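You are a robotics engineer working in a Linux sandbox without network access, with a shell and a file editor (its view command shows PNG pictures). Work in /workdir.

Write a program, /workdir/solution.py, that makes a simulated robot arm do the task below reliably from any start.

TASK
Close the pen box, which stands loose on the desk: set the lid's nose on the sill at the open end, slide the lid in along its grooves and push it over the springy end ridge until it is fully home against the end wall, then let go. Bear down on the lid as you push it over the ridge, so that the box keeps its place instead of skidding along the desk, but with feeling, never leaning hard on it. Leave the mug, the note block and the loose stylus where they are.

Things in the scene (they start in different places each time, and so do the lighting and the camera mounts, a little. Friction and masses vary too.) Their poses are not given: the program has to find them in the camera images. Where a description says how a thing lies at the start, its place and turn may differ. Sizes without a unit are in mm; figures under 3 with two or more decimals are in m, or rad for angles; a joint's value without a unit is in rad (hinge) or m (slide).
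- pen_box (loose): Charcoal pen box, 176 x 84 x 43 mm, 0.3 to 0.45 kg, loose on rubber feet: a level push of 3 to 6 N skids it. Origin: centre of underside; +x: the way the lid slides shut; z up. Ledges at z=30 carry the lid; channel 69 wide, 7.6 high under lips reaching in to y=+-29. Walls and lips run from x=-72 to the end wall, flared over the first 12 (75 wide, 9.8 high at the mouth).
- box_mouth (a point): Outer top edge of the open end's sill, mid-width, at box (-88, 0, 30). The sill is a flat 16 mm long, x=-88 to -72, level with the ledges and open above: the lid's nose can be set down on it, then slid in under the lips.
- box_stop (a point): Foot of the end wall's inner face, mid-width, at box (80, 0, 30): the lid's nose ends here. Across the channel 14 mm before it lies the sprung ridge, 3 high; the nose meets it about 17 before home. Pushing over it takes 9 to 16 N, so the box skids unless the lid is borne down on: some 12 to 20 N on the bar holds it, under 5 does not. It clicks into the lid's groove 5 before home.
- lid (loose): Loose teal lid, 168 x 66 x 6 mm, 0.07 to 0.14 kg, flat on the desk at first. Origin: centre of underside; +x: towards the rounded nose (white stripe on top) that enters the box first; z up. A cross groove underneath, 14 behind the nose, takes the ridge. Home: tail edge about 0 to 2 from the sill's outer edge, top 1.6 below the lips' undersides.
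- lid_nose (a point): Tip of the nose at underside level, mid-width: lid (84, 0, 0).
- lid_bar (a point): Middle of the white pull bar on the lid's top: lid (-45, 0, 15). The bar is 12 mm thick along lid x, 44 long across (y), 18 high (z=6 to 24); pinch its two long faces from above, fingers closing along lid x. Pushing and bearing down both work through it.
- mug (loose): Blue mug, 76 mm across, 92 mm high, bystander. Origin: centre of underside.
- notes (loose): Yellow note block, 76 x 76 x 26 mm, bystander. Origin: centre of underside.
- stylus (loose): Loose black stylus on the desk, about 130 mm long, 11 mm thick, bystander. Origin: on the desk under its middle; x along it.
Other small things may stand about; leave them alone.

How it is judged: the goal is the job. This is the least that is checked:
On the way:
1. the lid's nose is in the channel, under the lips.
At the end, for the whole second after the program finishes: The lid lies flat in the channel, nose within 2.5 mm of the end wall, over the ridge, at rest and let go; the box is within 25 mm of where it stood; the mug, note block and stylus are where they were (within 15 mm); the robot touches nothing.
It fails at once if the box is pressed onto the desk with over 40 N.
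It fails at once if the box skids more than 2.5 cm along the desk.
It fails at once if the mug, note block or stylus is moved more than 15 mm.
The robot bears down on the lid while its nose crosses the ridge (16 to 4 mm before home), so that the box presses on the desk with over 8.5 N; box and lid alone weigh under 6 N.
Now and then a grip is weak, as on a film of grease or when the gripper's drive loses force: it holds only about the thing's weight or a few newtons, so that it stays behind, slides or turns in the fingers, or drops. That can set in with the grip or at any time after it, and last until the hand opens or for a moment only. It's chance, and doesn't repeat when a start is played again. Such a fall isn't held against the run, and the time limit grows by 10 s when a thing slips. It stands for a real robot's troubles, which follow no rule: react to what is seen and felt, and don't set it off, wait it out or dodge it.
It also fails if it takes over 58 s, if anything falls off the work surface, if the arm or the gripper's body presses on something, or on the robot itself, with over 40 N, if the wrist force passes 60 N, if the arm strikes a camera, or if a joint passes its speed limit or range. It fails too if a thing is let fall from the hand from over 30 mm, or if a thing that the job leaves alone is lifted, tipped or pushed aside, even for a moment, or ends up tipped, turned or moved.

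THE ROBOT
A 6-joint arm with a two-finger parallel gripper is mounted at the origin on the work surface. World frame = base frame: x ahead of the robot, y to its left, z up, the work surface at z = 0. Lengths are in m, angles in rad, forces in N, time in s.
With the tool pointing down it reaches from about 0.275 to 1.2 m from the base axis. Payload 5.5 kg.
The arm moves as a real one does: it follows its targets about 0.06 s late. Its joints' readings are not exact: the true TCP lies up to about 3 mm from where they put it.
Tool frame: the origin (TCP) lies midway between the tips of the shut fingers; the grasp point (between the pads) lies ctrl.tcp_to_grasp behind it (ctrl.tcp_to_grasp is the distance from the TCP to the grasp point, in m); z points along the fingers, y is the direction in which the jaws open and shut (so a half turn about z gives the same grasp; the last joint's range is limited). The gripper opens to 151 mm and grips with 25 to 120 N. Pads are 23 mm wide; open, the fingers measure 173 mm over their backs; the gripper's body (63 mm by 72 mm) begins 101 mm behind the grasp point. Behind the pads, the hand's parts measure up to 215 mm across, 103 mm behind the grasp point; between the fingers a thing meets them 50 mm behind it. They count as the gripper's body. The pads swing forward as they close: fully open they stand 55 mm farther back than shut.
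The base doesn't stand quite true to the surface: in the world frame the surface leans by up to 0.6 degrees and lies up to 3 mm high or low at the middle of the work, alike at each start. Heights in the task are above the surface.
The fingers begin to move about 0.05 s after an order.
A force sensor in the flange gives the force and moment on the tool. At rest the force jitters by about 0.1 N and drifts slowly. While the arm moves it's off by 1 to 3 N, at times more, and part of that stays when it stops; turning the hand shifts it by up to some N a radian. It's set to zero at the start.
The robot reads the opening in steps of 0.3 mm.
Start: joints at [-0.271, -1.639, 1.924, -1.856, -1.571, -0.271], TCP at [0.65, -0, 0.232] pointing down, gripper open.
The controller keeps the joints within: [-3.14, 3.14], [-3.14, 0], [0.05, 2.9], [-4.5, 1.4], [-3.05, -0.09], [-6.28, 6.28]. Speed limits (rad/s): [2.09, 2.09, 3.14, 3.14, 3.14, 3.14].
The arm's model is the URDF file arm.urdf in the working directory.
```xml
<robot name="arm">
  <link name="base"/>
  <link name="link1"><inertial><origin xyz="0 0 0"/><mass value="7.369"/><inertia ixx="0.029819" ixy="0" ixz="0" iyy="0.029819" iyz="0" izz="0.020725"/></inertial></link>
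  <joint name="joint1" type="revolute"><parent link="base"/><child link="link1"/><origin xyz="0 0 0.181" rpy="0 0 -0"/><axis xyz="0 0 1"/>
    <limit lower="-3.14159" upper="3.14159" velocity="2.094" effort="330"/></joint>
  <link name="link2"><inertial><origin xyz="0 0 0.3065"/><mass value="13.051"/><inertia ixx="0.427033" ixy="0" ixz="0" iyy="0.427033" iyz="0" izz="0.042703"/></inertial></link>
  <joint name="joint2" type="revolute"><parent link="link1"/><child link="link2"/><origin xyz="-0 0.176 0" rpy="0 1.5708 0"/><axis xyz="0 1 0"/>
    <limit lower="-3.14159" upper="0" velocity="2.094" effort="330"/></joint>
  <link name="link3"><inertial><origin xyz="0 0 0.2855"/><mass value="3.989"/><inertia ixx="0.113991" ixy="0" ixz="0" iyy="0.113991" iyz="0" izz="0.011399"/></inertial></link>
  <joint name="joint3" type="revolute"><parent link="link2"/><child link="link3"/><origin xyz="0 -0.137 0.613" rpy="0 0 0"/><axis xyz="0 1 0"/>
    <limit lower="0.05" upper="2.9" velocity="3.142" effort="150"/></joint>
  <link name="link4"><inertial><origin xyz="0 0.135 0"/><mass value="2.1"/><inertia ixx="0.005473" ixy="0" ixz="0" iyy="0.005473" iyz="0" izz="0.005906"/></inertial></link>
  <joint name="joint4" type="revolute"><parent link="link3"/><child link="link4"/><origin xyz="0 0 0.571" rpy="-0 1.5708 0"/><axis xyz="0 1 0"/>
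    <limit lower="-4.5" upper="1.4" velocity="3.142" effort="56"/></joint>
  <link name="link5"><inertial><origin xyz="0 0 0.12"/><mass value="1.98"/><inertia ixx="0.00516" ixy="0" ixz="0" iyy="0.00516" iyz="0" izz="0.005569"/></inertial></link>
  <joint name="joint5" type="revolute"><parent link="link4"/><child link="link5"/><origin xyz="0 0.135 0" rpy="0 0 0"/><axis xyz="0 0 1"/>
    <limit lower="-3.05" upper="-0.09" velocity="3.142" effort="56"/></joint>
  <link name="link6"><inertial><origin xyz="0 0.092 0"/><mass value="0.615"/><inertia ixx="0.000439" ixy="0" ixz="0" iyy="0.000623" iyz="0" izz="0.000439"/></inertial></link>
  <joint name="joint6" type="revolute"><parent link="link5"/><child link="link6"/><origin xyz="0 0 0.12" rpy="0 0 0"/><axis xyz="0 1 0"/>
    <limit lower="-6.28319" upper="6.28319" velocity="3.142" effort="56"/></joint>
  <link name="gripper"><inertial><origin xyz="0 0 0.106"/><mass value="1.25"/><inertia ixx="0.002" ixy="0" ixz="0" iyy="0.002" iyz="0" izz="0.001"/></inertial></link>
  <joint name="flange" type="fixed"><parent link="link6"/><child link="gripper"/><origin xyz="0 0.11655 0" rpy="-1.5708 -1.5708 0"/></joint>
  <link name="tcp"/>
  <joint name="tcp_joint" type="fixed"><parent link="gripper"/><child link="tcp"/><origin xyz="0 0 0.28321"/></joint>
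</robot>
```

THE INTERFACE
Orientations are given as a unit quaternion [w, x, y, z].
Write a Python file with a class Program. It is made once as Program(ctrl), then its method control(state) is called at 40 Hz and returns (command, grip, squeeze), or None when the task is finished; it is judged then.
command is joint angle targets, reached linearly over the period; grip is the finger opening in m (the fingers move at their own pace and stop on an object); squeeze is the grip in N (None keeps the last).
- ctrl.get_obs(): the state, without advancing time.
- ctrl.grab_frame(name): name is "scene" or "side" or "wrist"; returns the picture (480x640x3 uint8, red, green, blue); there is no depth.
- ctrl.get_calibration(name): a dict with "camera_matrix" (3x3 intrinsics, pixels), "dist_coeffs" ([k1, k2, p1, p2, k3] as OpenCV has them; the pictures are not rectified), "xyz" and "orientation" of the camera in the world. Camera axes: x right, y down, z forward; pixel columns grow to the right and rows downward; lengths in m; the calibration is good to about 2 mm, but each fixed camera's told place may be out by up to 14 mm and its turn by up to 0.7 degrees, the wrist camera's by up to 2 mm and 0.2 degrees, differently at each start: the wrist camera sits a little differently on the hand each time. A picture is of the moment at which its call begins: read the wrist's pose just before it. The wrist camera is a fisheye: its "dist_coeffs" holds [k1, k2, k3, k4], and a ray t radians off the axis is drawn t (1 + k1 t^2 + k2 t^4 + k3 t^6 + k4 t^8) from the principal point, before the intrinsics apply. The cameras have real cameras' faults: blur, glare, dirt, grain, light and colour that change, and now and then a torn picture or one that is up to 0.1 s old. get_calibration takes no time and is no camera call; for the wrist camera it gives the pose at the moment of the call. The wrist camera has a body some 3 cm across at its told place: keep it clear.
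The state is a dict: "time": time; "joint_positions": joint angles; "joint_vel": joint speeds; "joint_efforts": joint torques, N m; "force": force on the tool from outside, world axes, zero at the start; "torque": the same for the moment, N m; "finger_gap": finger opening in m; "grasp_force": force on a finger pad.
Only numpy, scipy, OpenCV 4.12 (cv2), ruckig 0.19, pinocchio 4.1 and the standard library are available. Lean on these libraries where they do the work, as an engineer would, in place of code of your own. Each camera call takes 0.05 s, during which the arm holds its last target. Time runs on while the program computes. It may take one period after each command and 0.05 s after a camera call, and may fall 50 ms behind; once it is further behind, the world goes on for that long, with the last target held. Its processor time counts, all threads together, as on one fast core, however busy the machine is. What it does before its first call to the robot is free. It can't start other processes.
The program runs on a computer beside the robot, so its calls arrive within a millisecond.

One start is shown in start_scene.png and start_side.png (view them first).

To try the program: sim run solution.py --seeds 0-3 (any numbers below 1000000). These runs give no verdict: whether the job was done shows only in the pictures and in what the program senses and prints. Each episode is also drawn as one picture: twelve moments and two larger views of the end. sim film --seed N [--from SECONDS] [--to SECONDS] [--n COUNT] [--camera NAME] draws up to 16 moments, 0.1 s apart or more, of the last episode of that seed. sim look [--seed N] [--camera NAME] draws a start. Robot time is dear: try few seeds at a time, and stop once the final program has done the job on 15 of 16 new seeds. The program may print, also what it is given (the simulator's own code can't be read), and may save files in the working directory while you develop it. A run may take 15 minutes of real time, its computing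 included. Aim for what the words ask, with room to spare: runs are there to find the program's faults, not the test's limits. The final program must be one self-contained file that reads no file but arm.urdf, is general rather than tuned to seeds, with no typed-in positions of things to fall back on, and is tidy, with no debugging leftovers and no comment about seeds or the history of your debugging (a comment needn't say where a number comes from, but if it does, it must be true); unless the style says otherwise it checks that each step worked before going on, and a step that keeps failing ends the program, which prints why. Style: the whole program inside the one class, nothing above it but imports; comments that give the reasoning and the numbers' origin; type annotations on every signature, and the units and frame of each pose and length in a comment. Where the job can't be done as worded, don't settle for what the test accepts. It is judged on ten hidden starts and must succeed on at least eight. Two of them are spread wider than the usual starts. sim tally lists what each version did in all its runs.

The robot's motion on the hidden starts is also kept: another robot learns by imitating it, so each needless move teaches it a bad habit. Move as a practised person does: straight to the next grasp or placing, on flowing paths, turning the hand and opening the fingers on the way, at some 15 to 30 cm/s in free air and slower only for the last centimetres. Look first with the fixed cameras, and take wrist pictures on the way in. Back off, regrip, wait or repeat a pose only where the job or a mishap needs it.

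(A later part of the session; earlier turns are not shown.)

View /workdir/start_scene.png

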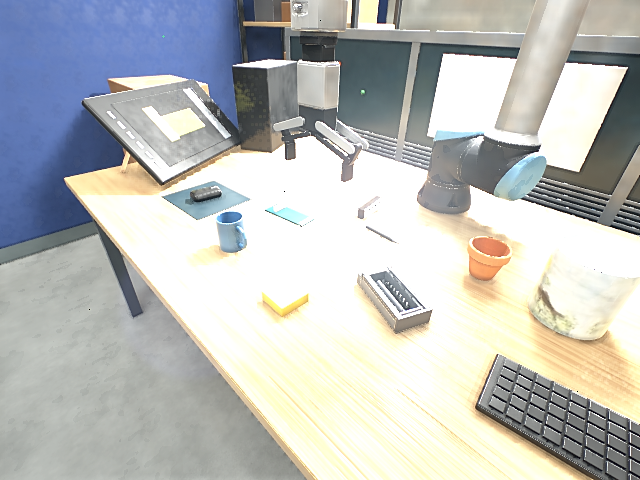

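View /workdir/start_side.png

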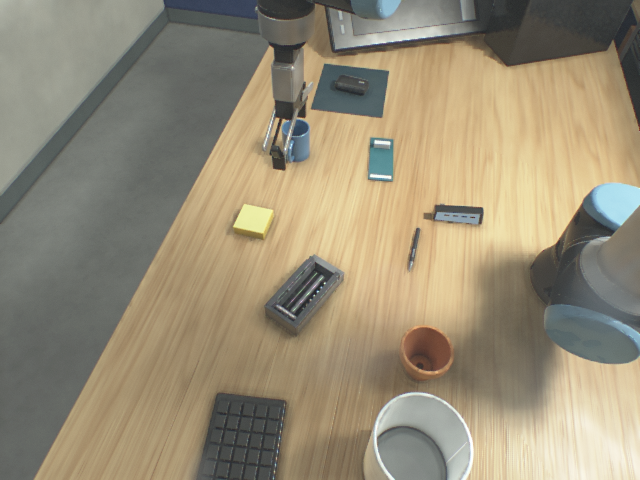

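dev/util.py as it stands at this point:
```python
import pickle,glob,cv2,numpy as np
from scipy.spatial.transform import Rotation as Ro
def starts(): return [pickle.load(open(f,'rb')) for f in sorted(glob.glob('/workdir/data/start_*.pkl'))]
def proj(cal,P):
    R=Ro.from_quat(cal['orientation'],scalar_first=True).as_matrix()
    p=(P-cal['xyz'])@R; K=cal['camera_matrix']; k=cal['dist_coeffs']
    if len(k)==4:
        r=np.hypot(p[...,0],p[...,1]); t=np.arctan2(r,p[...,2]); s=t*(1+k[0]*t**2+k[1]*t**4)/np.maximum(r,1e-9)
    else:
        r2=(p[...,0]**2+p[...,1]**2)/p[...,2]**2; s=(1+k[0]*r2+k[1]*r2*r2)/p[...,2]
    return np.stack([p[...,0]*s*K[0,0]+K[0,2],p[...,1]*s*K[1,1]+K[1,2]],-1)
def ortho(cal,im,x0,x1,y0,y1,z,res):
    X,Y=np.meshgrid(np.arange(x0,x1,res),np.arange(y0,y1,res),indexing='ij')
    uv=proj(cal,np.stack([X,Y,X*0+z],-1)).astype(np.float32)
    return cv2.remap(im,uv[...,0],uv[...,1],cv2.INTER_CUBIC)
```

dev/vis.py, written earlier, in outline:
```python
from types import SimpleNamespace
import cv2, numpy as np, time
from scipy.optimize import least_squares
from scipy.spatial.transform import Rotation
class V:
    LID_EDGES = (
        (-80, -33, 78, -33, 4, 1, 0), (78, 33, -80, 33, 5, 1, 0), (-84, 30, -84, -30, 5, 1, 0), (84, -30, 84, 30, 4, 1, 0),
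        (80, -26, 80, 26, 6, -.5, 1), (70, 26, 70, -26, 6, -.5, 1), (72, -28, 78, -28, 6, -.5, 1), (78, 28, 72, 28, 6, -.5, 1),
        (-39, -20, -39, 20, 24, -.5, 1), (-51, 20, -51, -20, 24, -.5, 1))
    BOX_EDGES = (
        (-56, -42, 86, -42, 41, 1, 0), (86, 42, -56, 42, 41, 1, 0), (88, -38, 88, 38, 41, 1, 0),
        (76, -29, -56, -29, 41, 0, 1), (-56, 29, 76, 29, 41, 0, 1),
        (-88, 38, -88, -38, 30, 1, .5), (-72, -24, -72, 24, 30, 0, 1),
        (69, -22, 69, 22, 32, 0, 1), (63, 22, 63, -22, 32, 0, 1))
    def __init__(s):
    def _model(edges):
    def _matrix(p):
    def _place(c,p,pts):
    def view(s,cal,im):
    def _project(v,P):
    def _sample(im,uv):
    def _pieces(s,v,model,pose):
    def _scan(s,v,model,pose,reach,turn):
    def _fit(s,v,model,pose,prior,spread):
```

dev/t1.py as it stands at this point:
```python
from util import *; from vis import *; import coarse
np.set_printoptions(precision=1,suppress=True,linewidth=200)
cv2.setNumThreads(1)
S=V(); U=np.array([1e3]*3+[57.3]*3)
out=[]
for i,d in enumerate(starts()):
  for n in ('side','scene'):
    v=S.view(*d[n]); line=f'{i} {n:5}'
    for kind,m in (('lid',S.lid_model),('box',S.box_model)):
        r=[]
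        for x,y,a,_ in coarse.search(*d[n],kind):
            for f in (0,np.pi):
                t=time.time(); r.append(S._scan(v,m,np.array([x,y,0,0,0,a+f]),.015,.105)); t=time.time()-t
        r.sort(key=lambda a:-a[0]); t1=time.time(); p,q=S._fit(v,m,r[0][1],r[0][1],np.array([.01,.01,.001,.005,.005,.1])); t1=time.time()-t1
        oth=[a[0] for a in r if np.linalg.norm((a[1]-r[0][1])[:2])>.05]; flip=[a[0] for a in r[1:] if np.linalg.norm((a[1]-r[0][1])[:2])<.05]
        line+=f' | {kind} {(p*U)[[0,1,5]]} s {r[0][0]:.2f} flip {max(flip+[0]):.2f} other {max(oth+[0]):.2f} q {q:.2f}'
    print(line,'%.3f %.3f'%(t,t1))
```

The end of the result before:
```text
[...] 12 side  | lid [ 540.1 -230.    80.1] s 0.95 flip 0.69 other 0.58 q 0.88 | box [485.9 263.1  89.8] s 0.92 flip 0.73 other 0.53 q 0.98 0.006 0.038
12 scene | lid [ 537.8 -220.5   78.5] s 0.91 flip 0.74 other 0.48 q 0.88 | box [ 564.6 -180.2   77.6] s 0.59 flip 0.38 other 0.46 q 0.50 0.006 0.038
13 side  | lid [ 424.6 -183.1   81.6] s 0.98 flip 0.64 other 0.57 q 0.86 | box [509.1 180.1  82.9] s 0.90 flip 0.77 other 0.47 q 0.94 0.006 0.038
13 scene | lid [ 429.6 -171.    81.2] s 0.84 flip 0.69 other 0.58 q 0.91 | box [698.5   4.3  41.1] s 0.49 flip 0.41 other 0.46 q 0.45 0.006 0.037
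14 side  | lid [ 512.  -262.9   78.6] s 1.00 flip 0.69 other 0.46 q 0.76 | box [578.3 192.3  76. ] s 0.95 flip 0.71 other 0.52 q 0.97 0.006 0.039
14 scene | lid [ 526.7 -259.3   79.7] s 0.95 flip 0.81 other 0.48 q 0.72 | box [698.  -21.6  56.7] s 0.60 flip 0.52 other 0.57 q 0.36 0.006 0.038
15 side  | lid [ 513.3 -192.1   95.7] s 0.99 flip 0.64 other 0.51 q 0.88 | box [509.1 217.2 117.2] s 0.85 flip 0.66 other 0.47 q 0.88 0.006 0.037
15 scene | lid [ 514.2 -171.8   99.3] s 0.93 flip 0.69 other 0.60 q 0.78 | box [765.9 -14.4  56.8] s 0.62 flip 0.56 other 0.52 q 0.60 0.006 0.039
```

```bash
cd /workdir/dev; cat >> vis.py <<'E'
    def _search(s,v,model):
        cell=.005; x0,y0=.1,-.7
        X,Y=np.meshgrid(x0+cell*np.arange(200),y0+cell*np.arange(280),indexing='ij')
        z=np.median(model.ends[...,2])
        P=np.dstack([X,Y,np.full_like(X,z)])
        uv=cv2.resize(s._project(v,cv2.resize(P,None,fx=.25,fy=.25)),None,fx=4,fy=4)
        top=cv2.GaussianBlur(s._sample(v.cues,uv),(0,0),.8)
        gx,gy=np.gradient(top,axis=(0,1))
        m=22; h,w=X.shape[0]-2*m,X.shape[1]-2*m
        yaws=np.radians(np.arange(0,360,7.5)); score=np.zeros((len(yaws),h,w),np.float32)
        edges=[k for k in np.unique(model.ids) if abs(model.ends[model.ids==k][0,0,2]-z)<.004]
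        for total,yaw in zip(score,yaws):
            ends=s._place([0,0,0,0,0,yaw],model.ends)[...,:2]
            for k in edges:
                e=ends[model.ids==k]; d=e[0,1]-e[0,0]; d/=np.linalg.norm(d); cue=model.cue[model.ids==k][0]
                r=np.tanh(cv2.transform(cv2.addWeighted(gx,-d[1],gy,d[0],0),cue[None]/2))
                for i,j in np.rint(e.mean(1)/cell).astype(int)+m: total+=r[i:i+h,j:j+w]
        best=score.max(0); found=[]
        for _ in range(3):
            i,j=np.unravel_index(best.argmax(),best.shape); yaw=yaws[score[:,i,j].argmax()]
            for f in (0,np.pi): found.append(s._scan(v,model,np.array([X[i+m,j+m],Y[i+m,j+m],0,0,0,yaw+f]),.0125,.105))
            cv2.circle(best,(int(j),int(i)),8,-1,-1)
        return sorted(found,key=lambda a:-a[0])
E
cat > t1.py <<'E'
from util import *; from vis import *
np.set_printoptions(precision=1,suppress=True,linewidth=200)
cv2.setNumThreads(1)
S=V(); U=np.array([1e3]*3+[57.3]*3)
for i,d in enumerate(starts()):
  for n in ('side','scene'):
    v=S.view(*d[n]); line=f'{i} {n:5}'
    for kind,m in (('lid',S.lid_model),('box',S.box_model)):
        t=time.time(); r=S._search(v,m); t=time.time()-t; p=r[0][1]
        oth=[a[0] for a in r if np.linalg.norm((a[1]-r[0][1])[:2])>.05]; flip=[a[0] for a in r[1:] if np.linalg.norm((a[1]-r[0][1])[:2])<.05]
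        line+=f' | {kind} {(p*U)[[0,1,5]]} s {r[0][0]:.2f} flip {max(flip+[0]):.2f} other {max(oth+[0]):.2f}'
    print(line,'%.3f'%(t))
E
python3 t1.py
cat > t2.py <<'E'
from util import *; from vis import *
np.set_printoptions(precision=1,suppress=True,linewidth=200)
S=V(); U=np.array([1e3]*3+[57.3]*3)
E=[pickle.load(open(f,'rb')) for f in sorted(glob.glob('../data/ex_*.pkl'))]
ims=[]
for l,P in E:
  for kind,m,idx in (('lid',S.lid_model,(0,1,3)),('box',S.box_model,(0,1,5))):
    row=[]
    for i in idx:
        cal,im,T=P[i]; v=S.view(cal,im)
        if kind=='lid' and i==3:
            a=np.arctan2(-T[1,1],-T[0,1]); p=np.array([T[0,3]+.045*np.cos(a),T[1,3]+.045*np.sin(a),T[2,3]-.006,0,0,a]); sc,p=S._scan(v,m,p,.01,.035)
        elif i==0:
            sc,p=S._search(v,m)[0]
        else: sc,p=S._scan(v,m,p,.01,.07)
        p,q=S._fit(v,m,p,p,np.array([.01,.01,.005,.003,.003,.1])); r,w,seen=S.dbg
        print(kind,i,'%.2f %.2f'%(sc,q),p*U,np.array([np.median(r[m.ids==k]) for k in np.unique(m.ids)]))
        X,Y=np.meshgrid(np.arange(-.1,.1,.0005),np.arange(.06,-.06,-.0005)); z=.006 if kind=='lid' else .041
        o=S._sample(im,S._project(v,S._place(p,np.dstack([X,Y,X*0+z])))).copy()
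        for e in m.ends:
            w=S._place(p,e); T=S._matrix(p); c=(v.xyz-T[:3,3])@T[:3,:3]; e2=c+(e-c)*((z-c[2])/(e[:,2]-c[2]))[:,None]
            a,b=[(int((u[0]+.1)/.0005),int((.06-u[1])/.0005)) for u in e2]; cv2.circle(o,((a[0]+b[0])//2,(a[1]+b[1])//2),1,(255,0,0),-1)
        row.append(o)
    ims.append(np.hstack(row))
cv2.imwrite('o.png',cv2.resize(np.vstack(ims)[...,::-1],None,fx=1.3,fy=1.3))
E
python3 t2.py
```

View /workdir/dev/o.png

```text
0 side  | lid [ 512.5 -280.    79. ] s 0.99 flip 0.68 other 0.60 | box [585.  227.5 455.5] s 0.85 flip 0.63 other 0.00 0.173
0 scene | lid [ 532.5 -270.    77. ] s 0.91 flip 0.76 other 0.68 | box [602.5 227.5  95.5] s 0.92 flip 0.72 other 0.48 0.162
1 side  | lid [ 615.  -117.5  112.5] s 0.95 flip 0.64 other 0.56 | box [557.5 190.  435. ] s 0.82 flip 0.55 other 0.46 0.158
1 scene | lid [ 610.  -140.   112.5] s 0.93 flip 0.60 other 0.65 | box [550. 175.  73.] s 0.95 flip 0.71 other 0.58 0.159
2 side  | lid [ 550.  -172.5   67.5] s 0.97 flip 0.63 other 0.58 | box [485.  140.  442.5] s 0.90 flip 0.72 other 0.00 0.162
2 scene | lid [ 545.  -167.5   67.5] s 0.83 flip 0.76 other 0.55 | box [472.5 142.5 440.5] s 0.64 flip 0.53 other 0.50 0.216
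3 side  | lid [ 435. -230.   75.] s 0.98 flip 0.64 other 0.49 | box [462.5 175.  469. ] s 0.85 flip 0.64 other 0.00 0.168
3 scene | lid [ 445.  -217.5   75. ] s 0.91 flip 0.77 other 0.56 | box [470. 180. 467.] s 0.73 flip 0.66 other 0.58 0.163
4 side  | lid [ 455.  -202.5   86.5] s 0.93 flip 0.62 other 0.62 | box [497.5 240.   77. ] s 0.79 flip 0.61 other 0.50 0.222
4 scene | lid [ 450. -225.   84.] s 0.93 flip 0.71 other 0.63 | box [495. 230.  77.] s 0.95 flip 0.71 other 0.58 0.168
5 side  | lid [ 537.5 -195.    80.5] s 0.99 flip 0.61 other 0.59 | box [527.5 187.5 442.5] s 0.79 flip 0.51 other 0.00 0.164
5 scene | lid [ 525.  -217.5   80.5] s 0.95 flip 0.76 other 0.55 | box [515.  180.   80.5] s 0.97 flip 0.71 other 0.51 0.166
6 side  | lid [ 532.5 -175.    79. ] s 1.00 flip 0.63 other 0.53 | box [532.5 185.   82.5] s 0.87 flip 0.65 other 0.00 0.167
6 scene | lid [ 540.  -182.5   78.5] s 0.91 flip 0.74 other 0.64 | box [535.  177.5  84.5] s 0.84 flip 0.67 other 0.55 0.158
7 side  | lid [ 510.  -137.5  112.5] s 1.00 flip 0.62 other 0.51 | box [545.  227.5 437. ] s 0.89 flip 0.68 other 0.45 0.162
7 scene | lid [ 497.5 -137.5  112.5] s 0.99 flip 0.64 other 0.56 | box [530.  227.5  75. ] s 0.84 flip 0.58 other 0.74 0.165
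8 side  | lid [ 547.5 -290.    88. ] s 1.00 flip 0.70 other 0.54 | box [510.  225.  457.5] s 0.93 flip 0.71 other 0.00 0.163
8 scene | lid [ 562.5 -270.    86. ] s 0.78 flip 0.59 other 0.60 | box [535.  242.5  97.5] s 0.92 flip 0.69 other 0.47 0.164
9 side  | lid [ 580.  -152.5  120. ] s 0.92 flip 0.62 other 0.56 | box [512.5 167.5 465. ] s 0.86 flip 0.70 other 0.00 0.166
9 scene | lid [ 575.  -172.5  118. ] s 0.92 flip 0.65 other 0.55 | box [510.  152.5 105. ] s 0.99 flip 0.78 other 0.55 0.164
10 side  | lid [ 477.5 -160.    88. ] s 0.99 flip 0.64 other 0.46 | box [475.  172.5 431. ] s 0.80 flip 0.63 other 0.47 0.163
10 scene | lid [ 460. -165.   86.] s 0.95 flip 0.75 other 0.58 | box [462.5 167.5  69. ] s 0.98 flip 0.74 other 0.51 0.163
11 side  | lid [ 502.5 -247.5  101. ] s 0.95 flip 0.63 other 0.51 | box [585.  130.  429.5] s 0.68 flip 0.46 other 0.41 0.168
11 scene | lid [ 502.5 -255.   101. ] s 0.94 flip 0.69 other 0.64 | box [590.  122.5 427.5] s 0.98 flip 0.76 other 0.55 0.163
12 side  | lid [ 540.  -230.    80.5] s 0.95 flip 0.69 other 0.58 | box [485.  262.5 448. ] s 0.92 flip 0.73 other 0.45 0.163
12 scene | lid [ 537.5 -220.    77. ] s 0.91 flip 0.74 other 0.51 | box [495. 265.  88.] s 0.94 flip 0.71 other 0.46 0.166
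13 side  | lid [ 427.5 -182.5   82.5] s 0.98 flip 0.64 other 0.57 | box [507.5 180.  442.5] s 0.90 flip 0.77 other 0.39 0.167
13 scene | lid [ 425.  -167.5   78.5] s 0.84 flip 0.69 other 0.58 | box [510.  187.5  82.5] s 0.85 flip 0.65 other 0.48 0.168
14 side  | lid [ 512.5 -262.5   80.5] s 1.00 flip 0.69 other 0.49 | box [577.5 192.5 437. ] s 0.95 flip 0.68 other 0.00 0.166
14 scene | lid [ 525.  -257.5   78.5] s 0.95 flip 0.81 other 0.59 | box [592.5 187.5  75. ] s 0.76 flip 0.48 other 0.60 0.169
15 side  | lid [ 512.5 -192.5   95.5] s 0.99 flip 0.64 other 0.53 | box [510.  217.5 478. ] s 0.85 flip 0.67 other 0.43 0.153
15 scene | lid [ 512.5 -175.    95.5] s 0.93 flip 0.69 other 0.57 | box [507.5 225.  118. ] s 0.97 flip 0.72 other 0.62 0.159
lid 0 0.94 0.50 [ 532.4 -194.1    4.6    0.     0.    67.1] [ 1.3  0.8 -0.1 -2.3 -0.  -0.1 -0.4 -0.4  4.3 -3.9]
lid 1 0.78 0.48 [ 535.2 -193.4    7.1    0.1    0.1   66.6] [ 0.1  1.3  0.1 -0.1  2.1  2.7 -2.3  0.1  3.  -3.4]
lid 3 0.70 0.51 [ 529.4 -194.2   68.1    0.    -0.    67.4] [ 0.7  0.3 -2.6  2.  -0.2  0.1 -0.  -0.1  1.2  0.2]
box 0 0.62 0.73 [467.3 123.9  -1.4   0.    0.   83.6] [-0.2  0.1 -0.7 -0.3 -0.1 -0.1  0.   0.5  2.2]
box 1 0.56 0.68 [466.8 126.   -2.6   0.    0.   84.1] [-0.4 -0.1 -0.7 -0.7 -4.7  0.1  0.3  0.4 -1.6]
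box 5 0.59 0.68 [467.  121.4  -1.6   0.    0.1  83.6] [ 0.4 -0.1 -0.3 -0.1 -0.3  0.1  1.4  1.1  2. ]
lid 0 0.72 0.75 [ 618.3 -137.1   -2.6   -0.     0.   111.9] [-0.  -0.1  0.7 -0.   2.2  0.8  1.3  1.7  4.5 -1.1]
lid 1 0.71 0.67 [ 618.6 -134.2    0.1    0.     0.1  111.6] [ 0.1  0.2  0.7  0.7 -0.3  3.5  0.7  1.9  1.8 -0. ]
lid 3 0.56 0.64 [ 617.6 -137.2   67.6    0.     0.   112.1] [ 0.   0.2 -0.1  0.6 -0.1  3.2  1.3  2.2 -0.6 -0.3]
box 0 0.63 0.61 [557.1 179.3  -2.5   0.    0.  434.2] [ 0.3  0.9 -1.6  0.2 -0.   0.1  1.2  2.6  1.9]
box 1 0.52 0.45 [550.2 187.2  -8.6   0.1   0.1 432.7] [ 1.  -3.6 -0.1  1.7 -0.5 -0.1  0.7 -2.9  1.5]
box 5 0.62 0.65 [557.  184.4  -8.5   0.1   0.2 433.8] [-0.1 -0.2  0.1 -0.6 -1.3 -0.1  0.1 -0.1  1. ]
lid 0 0.95 0.50 [ 510.4 -275.3   -1.4    0.     0.    77.8] [ 3.3  0.2  0.1 -2.1 -0.2 -0.1  0.5 -1.2  1.9 -1.8]
lid 1 0.82 0.45 [ 512.5 -274.    -4.5    0.     0.1   78.8] [ 2.4  1.3  1.5 -2.2 -0.1 -0.  -0.1  0.4  0.7 -0.5]
lid 3 0.73 0.59 [ 513.8 -275.1   65.8    0.    -0.    75.7] [ 0.2  0.3 -0.4 -2.2  0.  -0.  -0.1  0.8 -0.2  1.1]
box 0 0.60 0.50 [581.9 203.7   1.1   0.   -0.  273. ] [-2.7  0.2 -0.2 -1.7 -0.   1.   0.3  1.  -0. ]
box 1 0.48 0.61 [580.7 193.2   0.2   0.   -0.  274.9] [ 1.4 -0.1 -0.2 -0.4 -0.4 -0.9 -0.9 -0.2 -1. ]
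box 5 0.45 0.56 [592.7 205.1   2.2   0.1   0.1 276.7] [-0.5 -1.4  0.7  0.   0.   1.1 -1.9 -0.2 -4.2]
```

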